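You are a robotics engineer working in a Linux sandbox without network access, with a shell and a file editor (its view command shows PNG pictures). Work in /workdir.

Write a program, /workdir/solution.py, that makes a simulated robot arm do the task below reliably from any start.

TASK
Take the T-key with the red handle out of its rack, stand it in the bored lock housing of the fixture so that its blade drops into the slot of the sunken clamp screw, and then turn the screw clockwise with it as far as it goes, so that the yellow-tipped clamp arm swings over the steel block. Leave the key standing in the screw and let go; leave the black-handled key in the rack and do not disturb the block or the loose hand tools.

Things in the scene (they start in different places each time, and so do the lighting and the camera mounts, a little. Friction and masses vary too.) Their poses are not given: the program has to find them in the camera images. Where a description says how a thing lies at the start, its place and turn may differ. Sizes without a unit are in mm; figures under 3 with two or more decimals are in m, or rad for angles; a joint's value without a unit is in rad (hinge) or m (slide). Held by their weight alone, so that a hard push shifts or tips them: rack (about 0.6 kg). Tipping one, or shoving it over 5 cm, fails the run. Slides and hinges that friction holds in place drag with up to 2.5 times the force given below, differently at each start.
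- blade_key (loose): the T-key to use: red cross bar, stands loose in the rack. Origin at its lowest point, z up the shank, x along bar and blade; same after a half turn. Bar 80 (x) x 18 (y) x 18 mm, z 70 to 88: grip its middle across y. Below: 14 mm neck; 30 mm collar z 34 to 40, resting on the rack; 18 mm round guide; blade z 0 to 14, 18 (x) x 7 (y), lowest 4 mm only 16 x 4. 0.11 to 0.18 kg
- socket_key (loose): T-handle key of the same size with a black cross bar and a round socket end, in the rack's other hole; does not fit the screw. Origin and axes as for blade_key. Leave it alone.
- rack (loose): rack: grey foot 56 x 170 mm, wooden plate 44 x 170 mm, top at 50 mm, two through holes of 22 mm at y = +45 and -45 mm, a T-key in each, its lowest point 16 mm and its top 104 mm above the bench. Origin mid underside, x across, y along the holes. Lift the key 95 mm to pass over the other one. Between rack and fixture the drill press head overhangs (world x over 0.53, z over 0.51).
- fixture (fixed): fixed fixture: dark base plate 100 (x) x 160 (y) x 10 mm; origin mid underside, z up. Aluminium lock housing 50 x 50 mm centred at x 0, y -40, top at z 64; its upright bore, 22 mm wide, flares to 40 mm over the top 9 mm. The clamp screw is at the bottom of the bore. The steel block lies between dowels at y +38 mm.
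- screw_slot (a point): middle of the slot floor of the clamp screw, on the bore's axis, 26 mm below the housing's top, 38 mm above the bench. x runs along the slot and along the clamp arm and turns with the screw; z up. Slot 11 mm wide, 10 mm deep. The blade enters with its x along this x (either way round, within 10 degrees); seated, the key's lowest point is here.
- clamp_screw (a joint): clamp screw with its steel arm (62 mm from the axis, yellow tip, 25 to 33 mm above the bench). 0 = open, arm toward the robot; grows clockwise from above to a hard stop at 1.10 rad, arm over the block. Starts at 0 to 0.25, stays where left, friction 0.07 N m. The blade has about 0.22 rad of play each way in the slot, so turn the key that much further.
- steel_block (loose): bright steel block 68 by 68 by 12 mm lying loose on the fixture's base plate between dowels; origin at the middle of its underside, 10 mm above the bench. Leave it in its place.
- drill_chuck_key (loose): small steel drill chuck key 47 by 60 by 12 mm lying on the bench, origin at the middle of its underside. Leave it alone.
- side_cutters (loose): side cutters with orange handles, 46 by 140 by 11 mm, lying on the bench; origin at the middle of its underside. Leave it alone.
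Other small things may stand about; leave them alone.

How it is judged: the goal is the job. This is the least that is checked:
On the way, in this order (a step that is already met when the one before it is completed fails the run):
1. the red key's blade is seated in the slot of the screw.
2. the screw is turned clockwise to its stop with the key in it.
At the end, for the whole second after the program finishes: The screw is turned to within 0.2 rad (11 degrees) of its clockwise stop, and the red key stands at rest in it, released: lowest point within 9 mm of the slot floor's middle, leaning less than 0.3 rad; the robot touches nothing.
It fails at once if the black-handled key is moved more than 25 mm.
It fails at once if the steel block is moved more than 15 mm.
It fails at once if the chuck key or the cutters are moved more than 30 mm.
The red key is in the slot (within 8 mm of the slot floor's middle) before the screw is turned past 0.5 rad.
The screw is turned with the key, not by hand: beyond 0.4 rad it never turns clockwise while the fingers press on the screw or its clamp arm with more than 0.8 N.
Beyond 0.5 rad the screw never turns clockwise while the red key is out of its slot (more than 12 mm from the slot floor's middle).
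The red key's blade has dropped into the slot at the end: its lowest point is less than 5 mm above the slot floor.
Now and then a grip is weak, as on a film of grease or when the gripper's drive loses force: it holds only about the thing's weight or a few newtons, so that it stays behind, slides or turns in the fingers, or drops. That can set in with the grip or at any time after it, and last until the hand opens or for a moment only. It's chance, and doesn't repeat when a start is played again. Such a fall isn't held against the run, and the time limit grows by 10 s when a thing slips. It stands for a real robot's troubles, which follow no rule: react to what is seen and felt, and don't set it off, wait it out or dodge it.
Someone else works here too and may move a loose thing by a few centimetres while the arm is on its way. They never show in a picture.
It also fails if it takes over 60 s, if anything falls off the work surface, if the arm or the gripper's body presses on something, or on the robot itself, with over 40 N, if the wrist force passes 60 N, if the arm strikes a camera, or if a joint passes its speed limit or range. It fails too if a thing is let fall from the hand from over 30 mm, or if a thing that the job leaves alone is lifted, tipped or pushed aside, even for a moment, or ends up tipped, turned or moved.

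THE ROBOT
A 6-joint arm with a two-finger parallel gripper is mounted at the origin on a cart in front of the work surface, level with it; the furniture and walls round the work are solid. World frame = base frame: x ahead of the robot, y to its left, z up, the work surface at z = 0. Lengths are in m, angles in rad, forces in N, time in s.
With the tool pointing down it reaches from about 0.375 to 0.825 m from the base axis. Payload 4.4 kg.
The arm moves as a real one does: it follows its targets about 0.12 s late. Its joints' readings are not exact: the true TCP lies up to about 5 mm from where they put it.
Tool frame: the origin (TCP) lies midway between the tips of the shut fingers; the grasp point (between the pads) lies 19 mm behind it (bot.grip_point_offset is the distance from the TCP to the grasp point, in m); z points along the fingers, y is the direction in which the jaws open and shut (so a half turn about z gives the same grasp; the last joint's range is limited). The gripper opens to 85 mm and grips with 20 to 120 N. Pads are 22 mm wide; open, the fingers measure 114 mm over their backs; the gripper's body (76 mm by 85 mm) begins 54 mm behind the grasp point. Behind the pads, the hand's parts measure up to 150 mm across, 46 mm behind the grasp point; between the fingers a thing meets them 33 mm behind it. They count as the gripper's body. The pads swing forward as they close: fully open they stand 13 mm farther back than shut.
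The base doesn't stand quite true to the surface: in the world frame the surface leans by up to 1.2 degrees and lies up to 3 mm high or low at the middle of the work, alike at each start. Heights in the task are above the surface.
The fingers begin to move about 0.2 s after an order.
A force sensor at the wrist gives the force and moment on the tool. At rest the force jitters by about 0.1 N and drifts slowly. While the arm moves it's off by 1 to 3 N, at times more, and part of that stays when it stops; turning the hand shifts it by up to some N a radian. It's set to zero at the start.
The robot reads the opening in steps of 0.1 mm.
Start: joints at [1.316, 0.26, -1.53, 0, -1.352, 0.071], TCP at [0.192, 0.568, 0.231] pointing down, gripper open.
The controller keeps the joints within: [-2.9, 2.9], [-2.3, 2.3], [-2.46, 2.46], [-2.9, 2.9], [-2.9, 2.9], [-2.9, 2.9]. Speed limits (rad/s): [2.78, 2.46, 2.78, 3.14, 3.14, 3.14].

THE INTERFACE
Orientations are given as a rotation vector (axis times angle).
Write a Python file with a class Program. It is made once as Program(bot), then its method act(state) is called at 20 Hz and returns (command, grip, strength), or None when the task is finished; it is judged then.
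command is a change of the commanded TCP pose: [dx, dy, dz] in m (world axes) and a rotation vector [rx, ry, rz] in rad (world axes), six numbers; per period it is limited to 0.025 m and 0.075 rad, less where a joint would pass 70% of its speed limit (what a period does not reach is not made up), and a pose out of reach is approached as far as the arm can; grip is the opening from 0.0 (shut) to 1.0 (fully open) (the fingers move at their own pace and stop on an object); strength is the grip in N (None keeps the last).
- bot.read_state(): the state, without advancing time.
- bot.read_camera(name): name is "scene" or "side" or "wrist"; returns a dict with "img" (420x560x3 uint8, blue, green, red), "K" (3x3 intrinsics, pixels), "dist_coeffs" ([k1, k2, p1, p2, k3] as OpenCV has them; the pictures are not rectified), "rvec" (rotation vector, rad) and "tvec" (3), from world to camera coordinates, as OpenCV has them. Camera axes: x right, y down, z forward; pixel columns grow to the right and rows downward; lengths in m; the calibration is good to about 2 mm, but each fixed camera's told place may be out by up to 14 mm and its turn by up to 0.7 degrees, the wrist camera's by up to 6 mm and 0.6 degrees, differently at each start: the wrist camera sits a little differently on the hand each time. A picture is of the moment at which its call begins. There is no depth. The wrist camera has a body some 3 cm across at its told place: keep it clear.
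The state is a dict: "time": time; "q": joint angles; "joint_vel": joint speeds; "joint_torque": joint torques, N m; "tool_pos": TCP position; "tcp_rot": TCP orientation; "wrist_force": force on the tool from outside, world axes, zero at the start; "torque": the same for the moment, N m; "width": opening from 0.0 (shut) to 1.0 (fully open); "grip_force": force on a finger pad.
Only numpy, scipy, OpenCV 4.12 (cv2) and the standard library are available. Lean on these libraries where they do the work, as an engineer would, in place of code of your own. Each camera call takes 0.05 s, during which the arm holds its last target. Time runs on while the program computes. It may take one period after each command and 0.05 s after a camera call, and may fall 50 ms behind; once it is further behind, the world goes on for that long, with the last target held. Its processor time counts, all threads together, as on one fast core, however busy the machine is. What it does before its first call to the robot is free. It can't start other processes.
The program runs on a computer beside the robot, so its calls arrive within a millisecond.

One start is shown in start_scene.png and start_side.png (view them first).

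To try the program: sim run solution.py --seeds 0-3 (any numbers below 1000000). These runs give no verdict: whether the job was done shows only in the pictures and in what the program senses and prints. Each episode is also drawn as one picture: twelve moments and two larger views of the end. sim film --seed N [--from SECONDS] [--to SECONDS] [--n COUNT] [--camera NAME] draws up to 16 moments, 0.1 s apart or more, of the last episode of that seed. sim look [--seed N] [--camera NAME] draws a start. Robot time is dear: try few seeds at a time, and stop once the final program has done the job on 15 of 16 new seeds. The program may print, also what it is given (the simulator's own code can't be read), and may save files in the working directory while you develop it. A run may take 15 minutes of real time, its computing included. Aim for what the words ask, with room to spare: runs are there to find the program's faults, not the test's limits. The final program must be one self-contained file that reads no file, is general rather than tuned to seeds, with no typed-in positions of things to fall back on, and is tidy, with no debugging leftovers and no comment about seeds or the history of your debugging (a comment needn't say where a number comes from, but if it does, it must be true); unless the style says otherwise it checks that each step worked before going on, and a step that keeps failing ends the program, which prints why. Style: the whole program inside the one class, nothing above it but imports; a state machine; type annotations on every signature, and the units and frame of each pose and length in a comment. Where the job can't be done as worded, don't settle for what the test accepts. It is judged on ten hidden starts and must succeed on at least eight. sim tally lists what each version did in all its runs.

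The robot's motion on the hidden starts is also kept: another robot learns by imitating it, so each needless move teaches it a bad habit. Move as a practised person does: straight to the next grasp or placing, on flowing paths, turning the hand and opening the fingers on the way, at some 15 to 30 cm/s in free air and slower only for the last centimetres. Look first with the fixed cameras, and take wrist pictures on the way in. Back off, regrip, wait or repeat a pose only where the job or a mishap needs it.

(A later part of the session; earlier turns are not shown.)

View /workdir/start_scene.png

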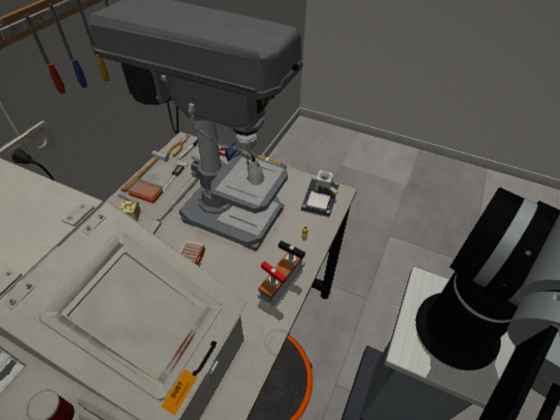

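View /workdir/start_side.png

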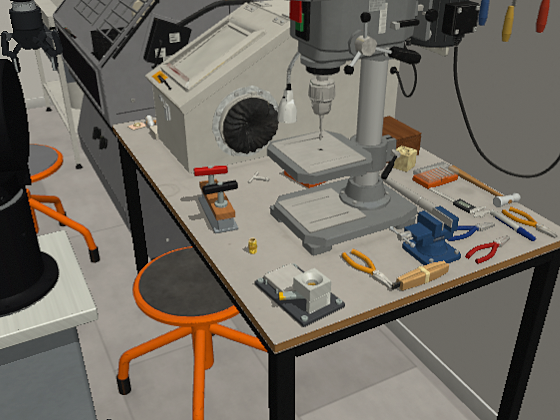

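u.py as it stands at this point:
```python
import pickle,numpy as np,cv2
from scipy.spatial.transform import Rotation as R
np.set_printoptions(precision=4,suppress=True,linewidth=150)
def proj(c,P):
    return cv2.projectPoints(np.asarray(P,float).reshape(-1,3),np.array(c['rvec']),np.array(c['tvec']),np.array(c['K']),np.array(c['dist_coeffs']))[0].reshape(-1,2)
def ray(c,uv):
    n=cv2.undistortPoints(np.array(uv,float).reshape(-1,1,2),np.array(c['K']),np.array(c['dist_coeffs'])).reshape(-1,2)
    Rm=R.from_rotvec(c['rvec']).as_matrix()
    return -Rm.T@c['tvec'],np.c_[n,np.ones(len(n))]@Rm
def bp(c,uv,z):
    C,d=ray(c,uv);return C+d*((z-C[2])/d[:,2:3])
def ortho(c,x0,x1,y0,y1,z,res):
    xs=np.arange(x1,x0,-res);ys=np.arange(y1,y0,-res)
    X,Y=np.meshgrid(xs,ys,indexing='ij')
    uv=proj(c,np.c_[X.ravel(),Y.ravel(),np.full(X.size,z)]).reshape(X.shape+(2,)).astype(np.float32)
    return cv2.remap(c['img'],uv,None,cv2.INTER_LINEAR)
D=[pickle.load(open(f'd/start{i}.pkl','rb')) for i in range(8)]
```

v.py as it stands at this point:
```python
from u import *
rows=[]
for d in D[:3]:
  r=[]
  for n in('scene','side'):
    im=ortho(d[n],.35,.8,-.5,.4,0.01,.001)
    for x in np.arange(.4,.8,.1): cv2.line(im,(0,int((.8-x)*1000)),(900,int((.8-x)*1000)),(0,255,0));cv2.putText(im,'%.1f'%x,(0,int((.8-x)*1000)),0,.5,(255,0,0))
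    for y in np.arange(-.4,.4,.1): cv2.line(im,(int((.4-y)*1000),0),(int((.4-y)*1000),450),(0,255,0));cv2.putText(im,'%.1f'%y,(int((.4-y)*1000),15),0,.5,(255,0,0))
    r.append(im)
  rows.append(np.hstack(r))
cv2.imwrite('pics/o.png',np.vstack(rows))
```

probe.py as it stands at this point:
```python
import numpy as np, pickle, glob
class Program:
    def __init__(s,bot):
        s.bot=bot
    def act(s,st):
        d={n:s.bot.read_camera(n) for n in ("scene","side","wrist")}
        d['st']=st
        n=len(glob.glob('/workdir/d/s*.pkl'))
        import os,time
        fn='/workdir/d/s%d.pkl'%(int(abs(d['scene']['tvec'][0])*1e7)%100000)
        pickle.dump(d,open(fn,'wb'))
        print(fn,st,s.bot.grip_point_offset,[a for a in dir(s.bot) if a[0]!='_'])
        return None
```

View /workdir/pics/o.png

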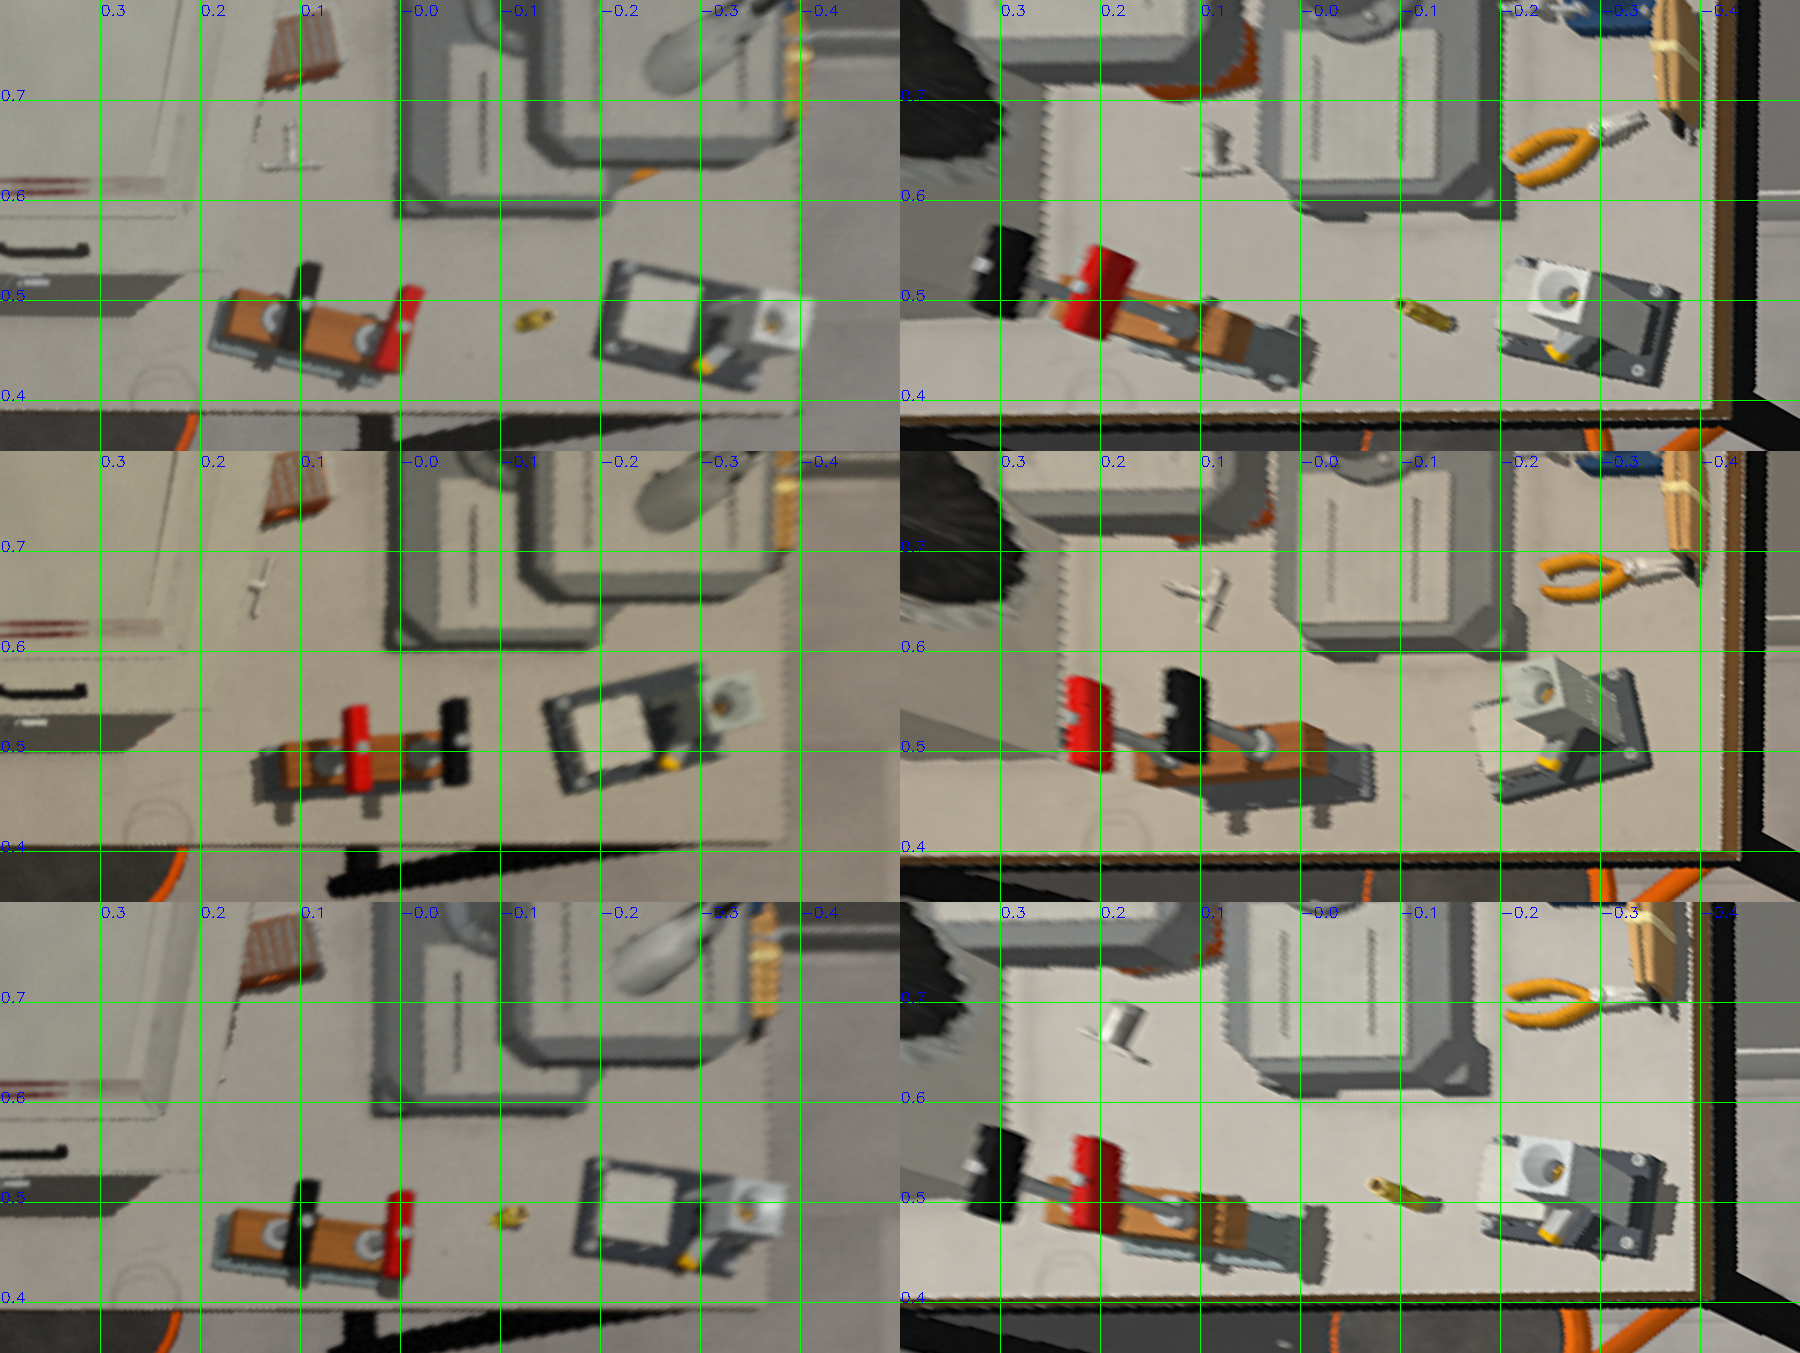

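```bash
cd /workdir; cat > v.py <<'E'
from u import *
rows=[]
for d in D:
  c=d['wrist'];T=R.from_rotvec(d['st']['tcp_rot']).as_matrix()
  P=np.array([[x,y,-.013] for x in(-.011,.011) for y in(-.0425,.0425)])@T.T+d['st']['tool_pos']
  uv=proj(c,P)
  im=cv2.resize((255*(c['img']/255)**.6).astype(np.uint8),None,fx=4,fy=4,interpolation=cv2.INTER_CUBIC)
  for p in uv: cv2.circle(im,tuple(int(v) for v in (p+.5)*4),4,(0,255,0),-1)
  rows.append(np.hstack([im[255*4:345*4,95*4:175*4],im[325*4:405*4][:0,:0].reshape(360,0,3),im[255*4:345*4,325*4:405*4]]))
rows.append(rows[0]*0)
print(uv)
cv2.imwrite('pics/o.png',np.vstack([np.hstack(rows[i:i+3]) for i in(0,3,6)]))
E
python3 v.py
cat > probe.py <<'E'
import numpy as np, pickle
from scipy.spatial.transform import Rotation as R
from scipy.interpolate import PchipInterpolator as PI
class Program:
    def __init__(s,bot):
        s.bot=bot;s.log=[];s.k=0;s.sts=[]
        st=bot.read_state();s.p=st['tool_pos'].copy();s.r=R.from_rotvec(st['tcp_rot'])
        s.f=PI([0,.3,1.4,2.4,3.2,4.4,5.6,6.5,7],[[*s.p,1.245],[*s.p,1.245],[.33,.33,.23,.6],[.42,.13,.2,0],[.46,.08,.16,0],[.42,-.1,.18,-.3],[.47,-.28,.16,-.6],[.48,-.3,.13,-.6],[.48,-.3,.13,-.6]])
    def act(s,st):
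        s.k+=1
        if s.k%4==0: s.log.append((st,s.bot.read_camera('wrist')))
        t=s.bot.read_state()['time']
        if t>7:
            pickle.dump((s.log,s.sts),open('/workdir/d/fly%d.pkl'%(int(abs(s.bot.read_camera('scene')['tvec'][0])*1e7)%100000),'wb'));return None
        g=s.f(t);r=R.from_euler('z',g[3])*R.from_euler('x',np.pi)
        dp=g[:3]-s.p;dp*=min(1,.024/(np.linalg.norm(dp)+1e-9));dr=(r*s.r.inv()).as_rotvec();dr*=min(1,.07/(np.linalg.norm(dr)+1e-9))
        s.p=s.p+dp;s.r=R.from_rotvec(dr)*s.r
        s.sts.append((st,s.p,s.r.as_rotvec()))
        return np.r_[dp,dr],1. if t<1 else .6 if t<3.2 else .21,40
E
sim run probe.py --seeds 0-1; ls pics
```

View /workdir/pics/o.png

```text
[[156.2976 306.9217]
 [340.6328 307.526 ]
 [150.4486 263.7234]
 [343.6665 264.0459]]
seed 0: stopped at 5.38 s: the arm or the gripper's body pressed on something with over 40 N (arm wrist1 on drill_press_c14) (5.38 s)
  peaks (forces smoothed over 0.04 s; joint_speed as a share of its limit): {'wrist_N': 2.01, 'joint_speed': 0.24}
seed 1: stopped at 5.38 s: the arm or the gripper's body pressed on something with over 40 N (arm wrist1 on drill_press_c14) (5.38 s)
  peaks (forces smoothed over 0.04 s; joint_speed as a share of its limit): {'wrist_N': 2.0, 'joint_speed': 0.24}
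seed 0 drawn, picture: /workdir/pics/film_10_0.png
seed 1 drawn, picture: /workdir/pics/film_10_1.png
2 run
film_10_0.png
film_10_1.png
o.png
scene.png
side.png
wrist.png
```

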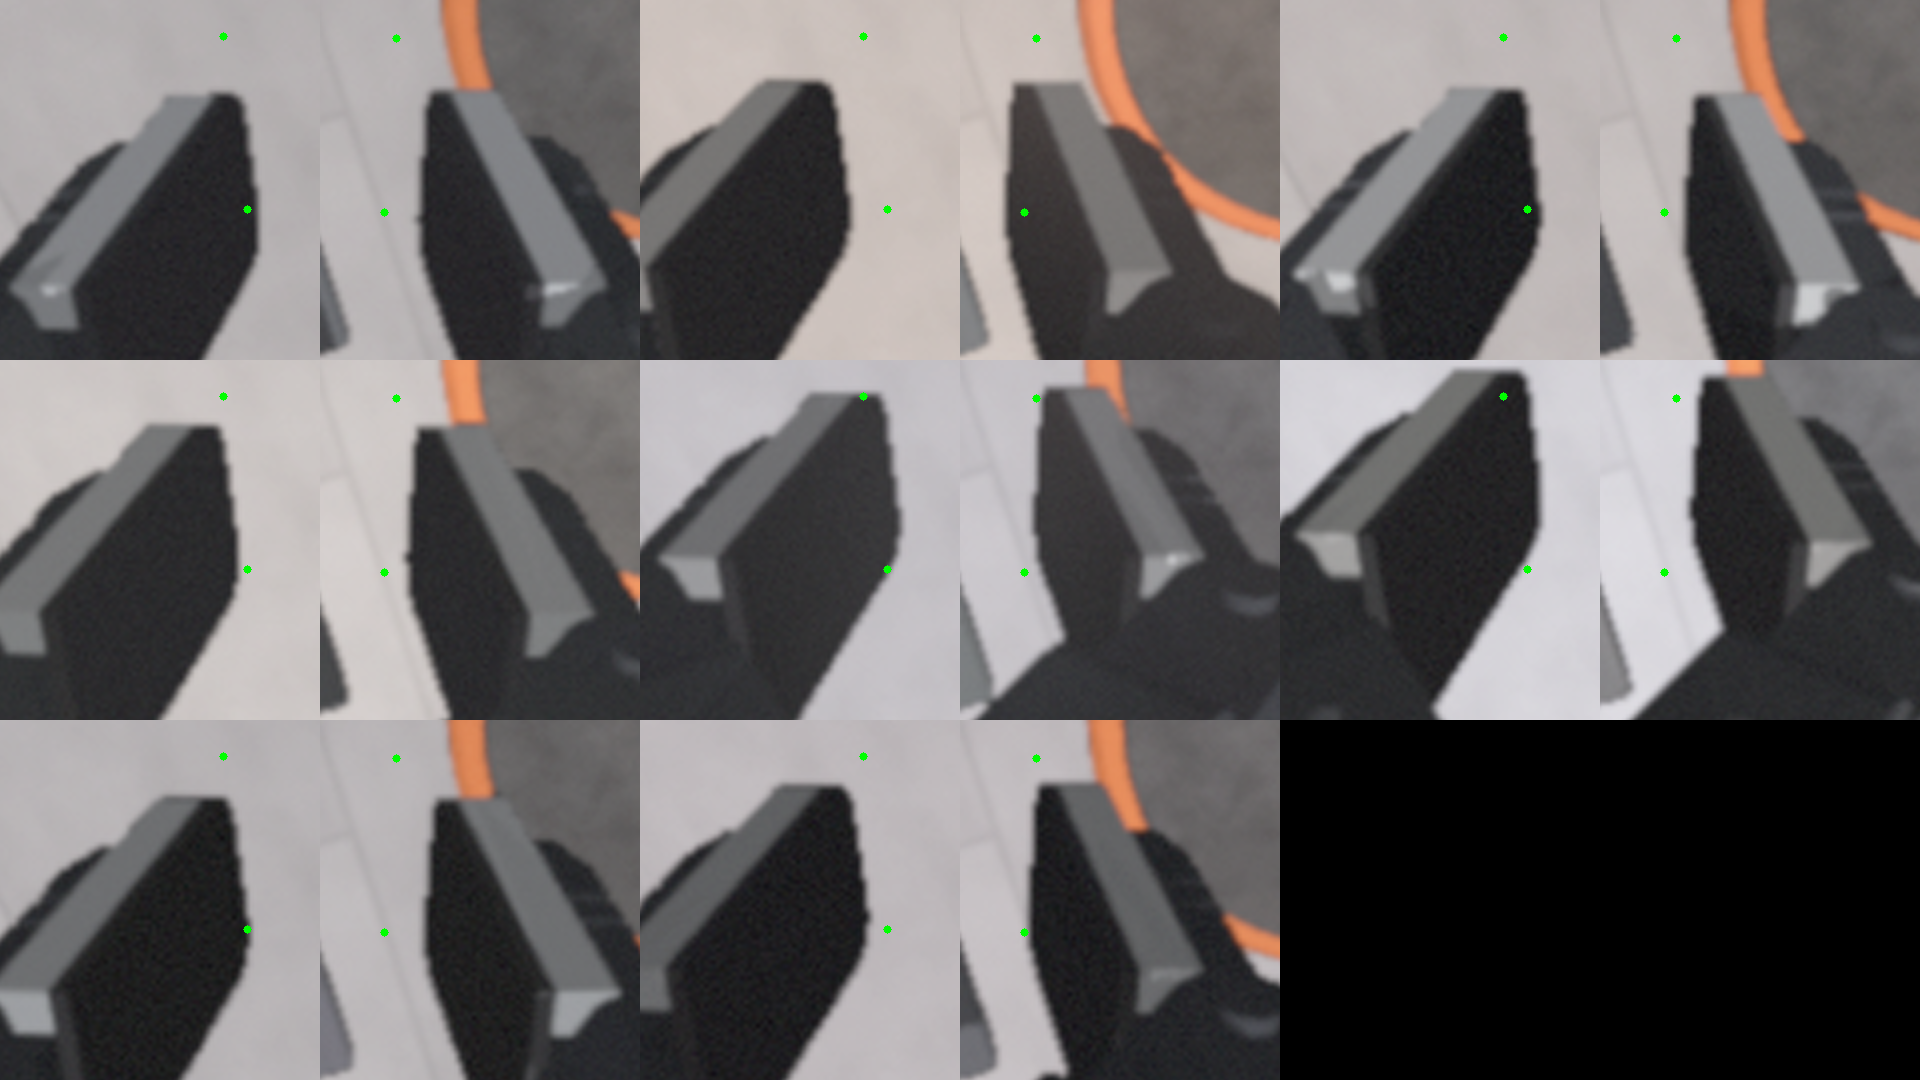

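View /workdir/pics/film_10_0.png

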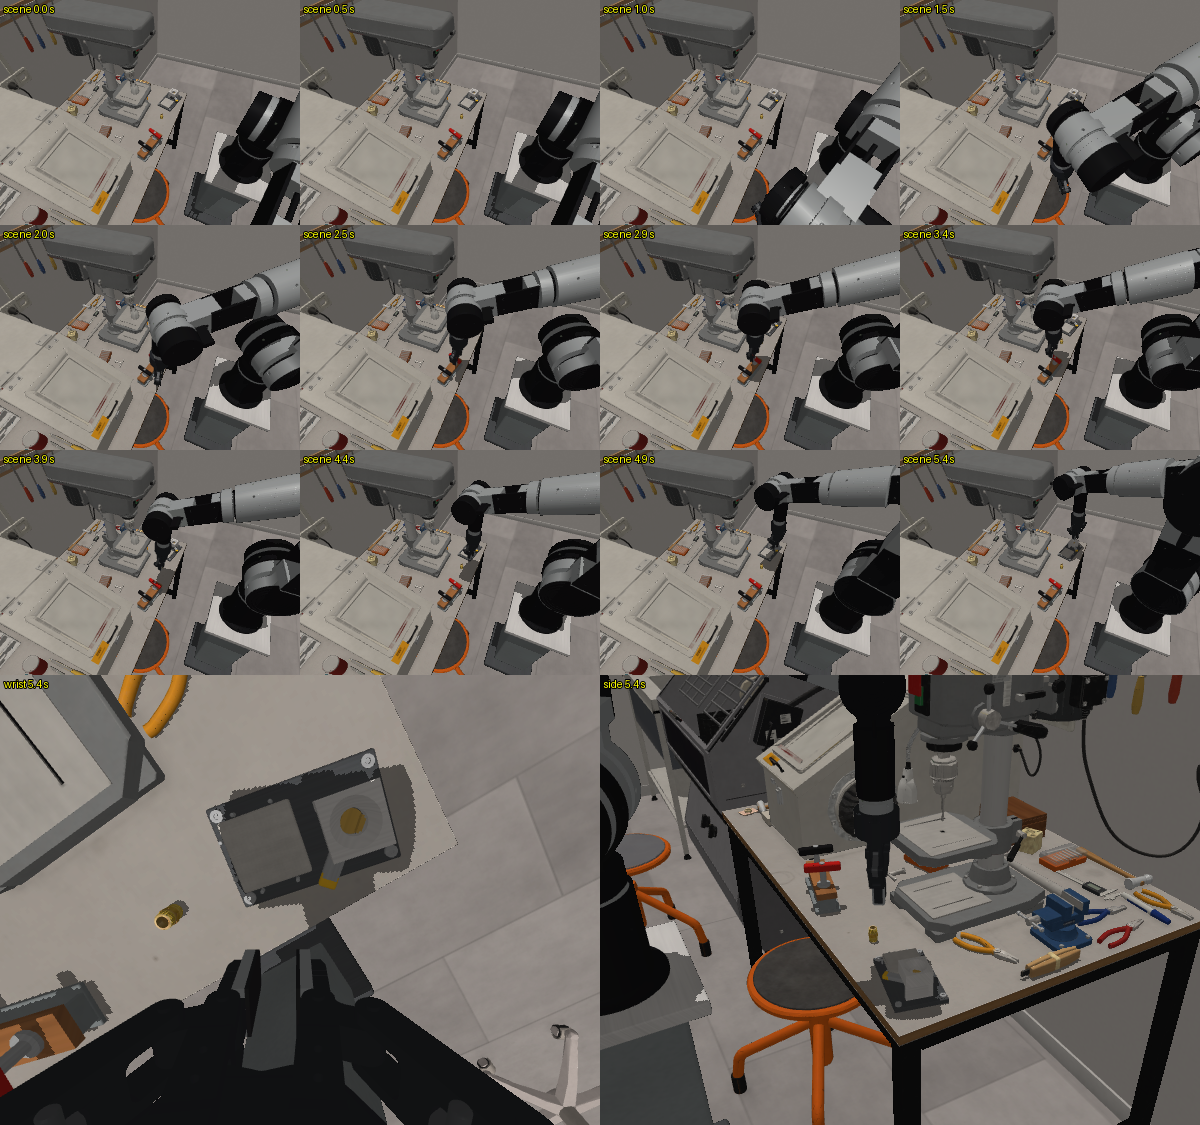

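```bash
cd /workdir; cat > probe.py <<'E'
import numpy as np, pickle
from scipy.spatial.transform import Rotation as R
from scipy.interpolate import PchipInterpolator as PI
class Program:
    def __init__(s,bot):
        s.bot=bot;s.log=[];s.k=0;s.sts=[];s.fx=[]
        st=bot.read_state();s.p=st['tool_pos'].copy();s.r=R.from_rotvec(st['tcp_rot'])
        W=[(0,[*s.p,1.245,0]),(.3,[*s.p,1.245,0]),(1.4,[.33,.33,.23,.6,0]),(2.4,[.42,.13,.2,0,0]),(3.2,[.45,.08,.16,0,0]),(4.4,[.40,-.1,.18,-.3,0]),(5.4,[.40,-.3,.16,-.6,0]),(6.5,[.48,-.32,.13,-.6,0]),(7,[.48,-.32,.13,-.6,0]),
           (8.2,[.38,-.42,.2,0,0]),(10,[.42,-.46,.28,.7,-.9]),(12,[.46,-.46,.36,1.0,-1.5]),(12.5,[.46,-.46,.36,1.0,-1.5]),(14,[.58,-.50,.36,1.4,-1.5]),(14.5,[.58,-.50,.36,1.4,-1.5])]
        s.f=PI([w[0] for w in W],[w[1] for w in W])
        s.out=open('/workdir/d/fly0.pkl','wb')
    def act(s,st):
        s.k+=1;c={}
        if s.k%4==0: c['wrist']=s.bot.read_camera('wrist')
        if s.k%16==2: c['side']=s.bot.read_camera('side');c['scene']=s.bot.read_camera('scene')
        t=s.bot.read_state()['time']
        if t>14.5: return None
        g=s.f(t);r=R.from_euler('z',g[3])*R.from_euler('y',g[4])*R.from_euler('x',np.pi)
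        dp=g[:3]-s.p;dp*=min(1,.024/(np.linalg.norm(dp)+1e-9));dr=(r*s.r.inv()).as_rotvec();dr*=min(1,.07/(np.linalg.norm(dr)+1e-9))
        s.p=s.p+dp;s.r=R.from_rotvec(dr)*s.r
        pickle.dump((st,s.p,s.r.as_rotvec(),c),s.out);s.out.flush()
        return np.r_[dp,dr],1. if t<1 else .6 if t<3.2 else .21,40
E
sim run probe.py --seeds 0
cat >> u.py <<'E'
def load(fn):
    L=[];f=open(fn,'rb')
    while 1:
        try:L.append(pickle.load(f))
        except Exception:return L
def grid(ims,n,fn,s=1):
    ims=list(ims)
    while len(ims)%n: ims.append(ims[0]*0)
    cv2.imwrite(fn,cv2.resize(np.vstack([np.hstack(ims[i:i+n]) for i in range(0,len(ims),n)]),None,fx=s,fy=s,interpolation=cv2.INTER_AREA))
E
cat > v.py <<'E'
from u import *
L=load('d/fly0.pkl')
for i,l in enumerate(L):
  if i%6==0: print(i,round(l[0]['time'],2),l[0]['tool_pos'],l[1],l[0]['q'],l[0]['wrist_force'],l[0]['torque'])
def lab(im,i): im=im.copy();cv2.putText(im,str(i),(5,25),0,.8,(0,255,255),2);return im
grid([lab(l[3]['side']['img'],i) for i,l in enumerate(L) if 'side' in l[3]][:12],4,'pics/side.png',.85)
grid([lab(l[3]['wrist']['img'],i) for i,l in enumerate(L) if 'wrist' in l[3]][3::2],5,'pics/wrist.png',.7)
E
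python3 v.py
```

View /workdir/pics/side.png

View /workdir/pics/wrist.png

```text
seed 0: ran (15.9 s)
  peaks (forces smoothed over 0.04 s; joint_speed as a share of its limit): {'wrist_N': 2.67, 'joint_speed': 0.52}
seed 0 drawn, picture: /workdir/pics/film_11_0.png
1 run
0 0.0 [0.1919 0.5681 0.2307] [0.1919 0.5681 0.2307] [ 1.3162  0.2605 -1.5304  0.0001 -1.3517  0.0713] [0. 0. 0.] [-0.0001 -0.001   0.0006]
6 0.45 [0.192  0.5681 0.2308] [0.1971 0.5597 0.2307] [ 1.3162  0.2603 -1.5305  0.0001 -1.3517  0.0713] [ 0.0586 -0.0134 -0.0928] [-0.007   0.0077  0.0082]
12 0.85 [0.2203 0.5207 0.231 ] [0.2466 0.4776 0.2305] [ 1.2461  0.1711 -1.6337  0.0001 -1.3378  0.1257] [ 0.288  -1.5915 -0.2575] [-0.0668 -0.0034  0.0052]
18 1.3 [0.2869 0.4096 0.2349] [0.3107 0.3662 0.2302] [ 1.0453 -0.0113 -1.8192  0.0001 -1.3262  0.229 ] [-0.7945 -1.2205 -0.3379] [-0.0849 -0.0045  0.0032]
24 1.7 [0.3441 0.3025 0.2311] [0.3615 0.2621 0.2257] [ 0.8144 -0.1205 -1.9307  0.0001 -1.3262  0.3021] [ 0.4185 -1.3543 -0.3616] [-0.0892 -0.0242  0.0064]
30 2.05 [0.3798 0.2232 0.2234] [0.3953 0.1836 0.2139] [ 0.6285 -0.1656 -1.9864  0.0001 -1.3148  0.3813] [1.6917 0.6525 0.2988] [ 0.0205 -0.0114  0.0114]
36 2.55 [0.4198 0.1361 0.2076] [0.4279 0.1181 0.1926] [ 0.4103 -0.1588 -2.0123  0.0001 -1.2747  0.4059] [ 0.4263 -1.1128  0.0185] [-0.078  -0.0197 -0.0071]
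42 2.9 [0.4359 0.1084 0.1798] [0.4442 0.0993 0.17  ] [ 0.339  -0.0959 -2.0123  0.0001 -1.2268  0.3377] [ 0.8306 -0.4354  0.1562] [ 0.0017 -0.0296  0.0028]
48 3.3 [0.4494 0.0855 0.1606] [0.449  0.0706 0.1604] [ 0.2815 -0.0535 -2.0123  0.0001 -1.1837  0.2828] [ 0.2738 -0.4023 -0.6854] [-0.0008  0.0051 -0.0061]
54 3.75 [0.4405 0.0368 0.1642] [0.4281 0.0109 0.1688] [ 0.18   -0.1063 -2.0543  0.0001 -1.1886  0.2295] [ 0.1055  0.0052 -0.633 ] [-0.0073  0.0185 -0.0134]
60 4.15 [ 0.4163 -0.0272  0.1759] [ 0.4056 -0.0564  0.1778] [ 0.0373 -0.1938 -2.1074  0.0001 -1.2194  0.2061] [ 0.4248 -1.0716 -0.4339] [-0.0239  0.0045  0.0018]
66 4.6 [ 0.3975 -0.1     0.1796] [ 0.4    -0.1418  0.1787] [-0.1421 -0.2148 -2.1172  0.0001 -1.2349  0.1613] [ 0.0417  0.1823 -0.4409] [ 0.0086  0.0276 -0.0015]
72 5.0 [ 0.3947 -0.1981  0.174 ] [ 0.4    -0.2413  0.1704] [-0.3683 -0.1058 -2.0334  0.0001 -1.2209  0.0916] [ 0.8866 -1.7751 -0.3265] [-0.061   0.0052 -0.0048]
78 5.35 [ 0.3954 -0.2733  0.1646] [ 0.4    -0.2974  0.1612] [-0.5159  0.0113 -1.9403  0.0001 -1.1975  0.0557] [ 0.3501 -0.6008  0.644 ] [-0.0232 -0.0159 -0.0181]
84 5.85 [ 0.412  -0.3086  0.1565] [ 0.4292 -0.3126  0.1454] [-0.5599  0.0941 -1.8711  0.0001 -1.1682  0.0397] [ 0.5552 -0.6429  0.1243] [-0.0046 -0.0036 -0.011 ]
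90 6.2 [ 0.4466 -0.3163  0.1374] [ 0.4654 -0.3184  0.1341] [-0.5382  0.2082 -1.7836  0.0001 -1.1535  0.0637] [-0.0601 -0.626   0.01  ] [-0.0101  0.0116 -0.0029]
96 6.6 [ 0.4796 -0.3197  0.1301] [ 0.48 -0.32  0.13] [-0.5139  0.2849 -1.7075  0.0001 -1.149   0.0855] [ 0.4262 -0.7466 -0.143 ] [ 0.0006 -0.033  -0.0276]
102 7.05 [ 0.4802 -0.3197  0.1296] [ 0.4795 -0.3204  0.1303] [-0.5133  0.2872 -1.7057  0.0001 -1.149   0.0868] [ 0.0366 -0.2947 -0.1404] [-0.0044  0.0253 -0.0069]
108 7.45 [ 0.4746 -0.3324  0.1404] [ 0.4484 -0.3478  0.1468] [-0.5373  0.267  -1.7077  0.0001 -1.1508 -0.0023] [ 0.4383  0.066  -0.2695] [-0.0121 -0.0279 -0.0057]
114 7.9 [ 0.4242 -0.3776  0.1687] [ 0.3956 -0.3982  0.1805] [-0.6521  0.2092 -1.7168  0.0001 -1.1985 -0.3438] [0.9167 0.1795 0.7507] [-0.0018 -0.0381 -0.0021]
120 8.3 [ 0.3839 -0.4164  0.1964] [ 0.3802 -0.4236  0.205 ] [-0.7506  0.1885 -1.6838  0.0001 -1.2602 -0.714 ] [ 0.3866 -1.0648  0.1854] [-0.0319  0.0194 -0.0067]
126 8.65 [ 0.3835 -0.4283  0.2114] [ 0.3845 -0.4355  0.2218] [-0.7865  0.184  -1.655   0.0332 -1.2752 -0.9332] [ 0.4412 -1.103  -0.9771] [ 0.0156 -0.0064 -0.0005]
132 9.15 [ 0.3948 -0.4428  0.2389] [ 0.3967 -0.4494  0.2441] [-0.9299  0.1604 -1.6236  0.2669 -1.2771 -1.3423] [1.2787 0.0934 0.611 ] [-0.0356  0.1243 -0.0059]
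138 9.5 [ 0.4024 -0.4515  0.2561] [ 0.407  -0.4561  0.259 ] [-1.0828  0.2368 -1.5385  0.5188 -1.3864 -1.6853] [0.1198 1.1628 0.1605] [-0.0798  0.2845  0.0306]
144 9.9 [ 0.4135 -0.4602  0.2697] [ 0.4178 -0.4598  0.2758] [-1.1975  0.4065 -1.3878  0.7304 -1.5735 -1.9103] [-0.7647 -0.9111 -0.0148] [-0.324   0.3983 -0.0483]
150 10.35 [ 0.425  -0.4585  0.291 ] [ 0.4283 -0.46    0.2965] [-1.2429  0.5608 -1.2364  0.8724 -1.7608 -2.0023] [-0.2367 -0.5335  0.1995] [-0.3441  0.4063  0.0263]
156 10.75 [ 0.4358 -0.4595  0.3096] [ 0.4388 -0.46    0.3177] [-1.2582  0.7003 -1.092   0.9882 -1.9119 -2.0168] [-0.2001 -1.2995  0.639 ] [-0.4677  0.427  -0.0305]
162 11.2 [ 0.4464 -0.4604  0.329 ] [ 0.45   -0.46    0.3399] [-1.2603  0.841  -0.9431  1.1202 -2.0542 -1.9844] [-0.563  -0.6558 -1.3465] [-0.5898  0.4689 -0.0595]
168 11.6 [ 0.4528 -0.4626  0.3479] [ 0.4572 -0.46    0.3544] [-1.2589  0.9501 -0.8226  1.2491 -2.1599 -1.9199] [-0.4202 -0.4061  0.2462] [-0.5532  0.3924 -0.0063]
174 11.95 [ 0.4592 -0.4598  0.3593] [ 0.46   -0.46    0.3599] [-1.2487  0.9962 -0.7683  1.3184 -2.2052 -1.8777] [ 0.7797 -0.3586  0.2478] [-0.552   0.3675 -0.0231]
180 12.45 [ 0.4601 -0.4597  0.3602] [ 0.46 -0.46  0.36] [-1.2474  1.0075 -0.7578  1.3328 -2.2136 -1.8687] [-0.2988 -0.2012  0.3147] [-0.544   0.3731 -0.0018]
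186 12.8 [ 0.4617 -0.4597  0.3641] [ 0.4725 -0.4642  0.36  ] [-1.2432  1.0141 -0.7388  1.3396 -2.2217 -1.8552] [-0.8135  0.5316  0.313 ] [-0.5466  0.3609  0.0316]
192 13.2 [ 0.4948 -0.4706  0.3669] [ 0.514 -0.478  0.36 ] [-1.1888  1.2189 -0.3855  1.441  -2.2964 -1.6897] [ 0.3878 -0.5492  1.7785] [-0.5358  0.2649 -0.0717]
198 13.65 [ 0.5134 -0.4514  0.3576] [ 0.5634 -0.4945  0.36  ] [-1.1311  1.4594  0.0079  1.5889 -2.3865 -1.4703] [-1.3986 -0.353  -1.622 ] [-0.7219  0.2472  0.0332]
204 14.05 [ 0.5227 -0.4251  0.3571] [ 0.58 -0.5   0.36] [-1.0886  1.524   0.1157  1.6486 -2.4221 -1.4005] [-0.162   0.6105  0.7462] [-0.6175  0.1518 -0.0068]
210 14.5 [ 0.523  -0.4236  0.3586] [ 0.58 -0.5   0.36] [-1.0862  1.5264  0.1266  1.6507 -2.4244 -1.3985] [-0.1959 -0.135   0.7322] [-0.6354  0.1674  0.0052]
```

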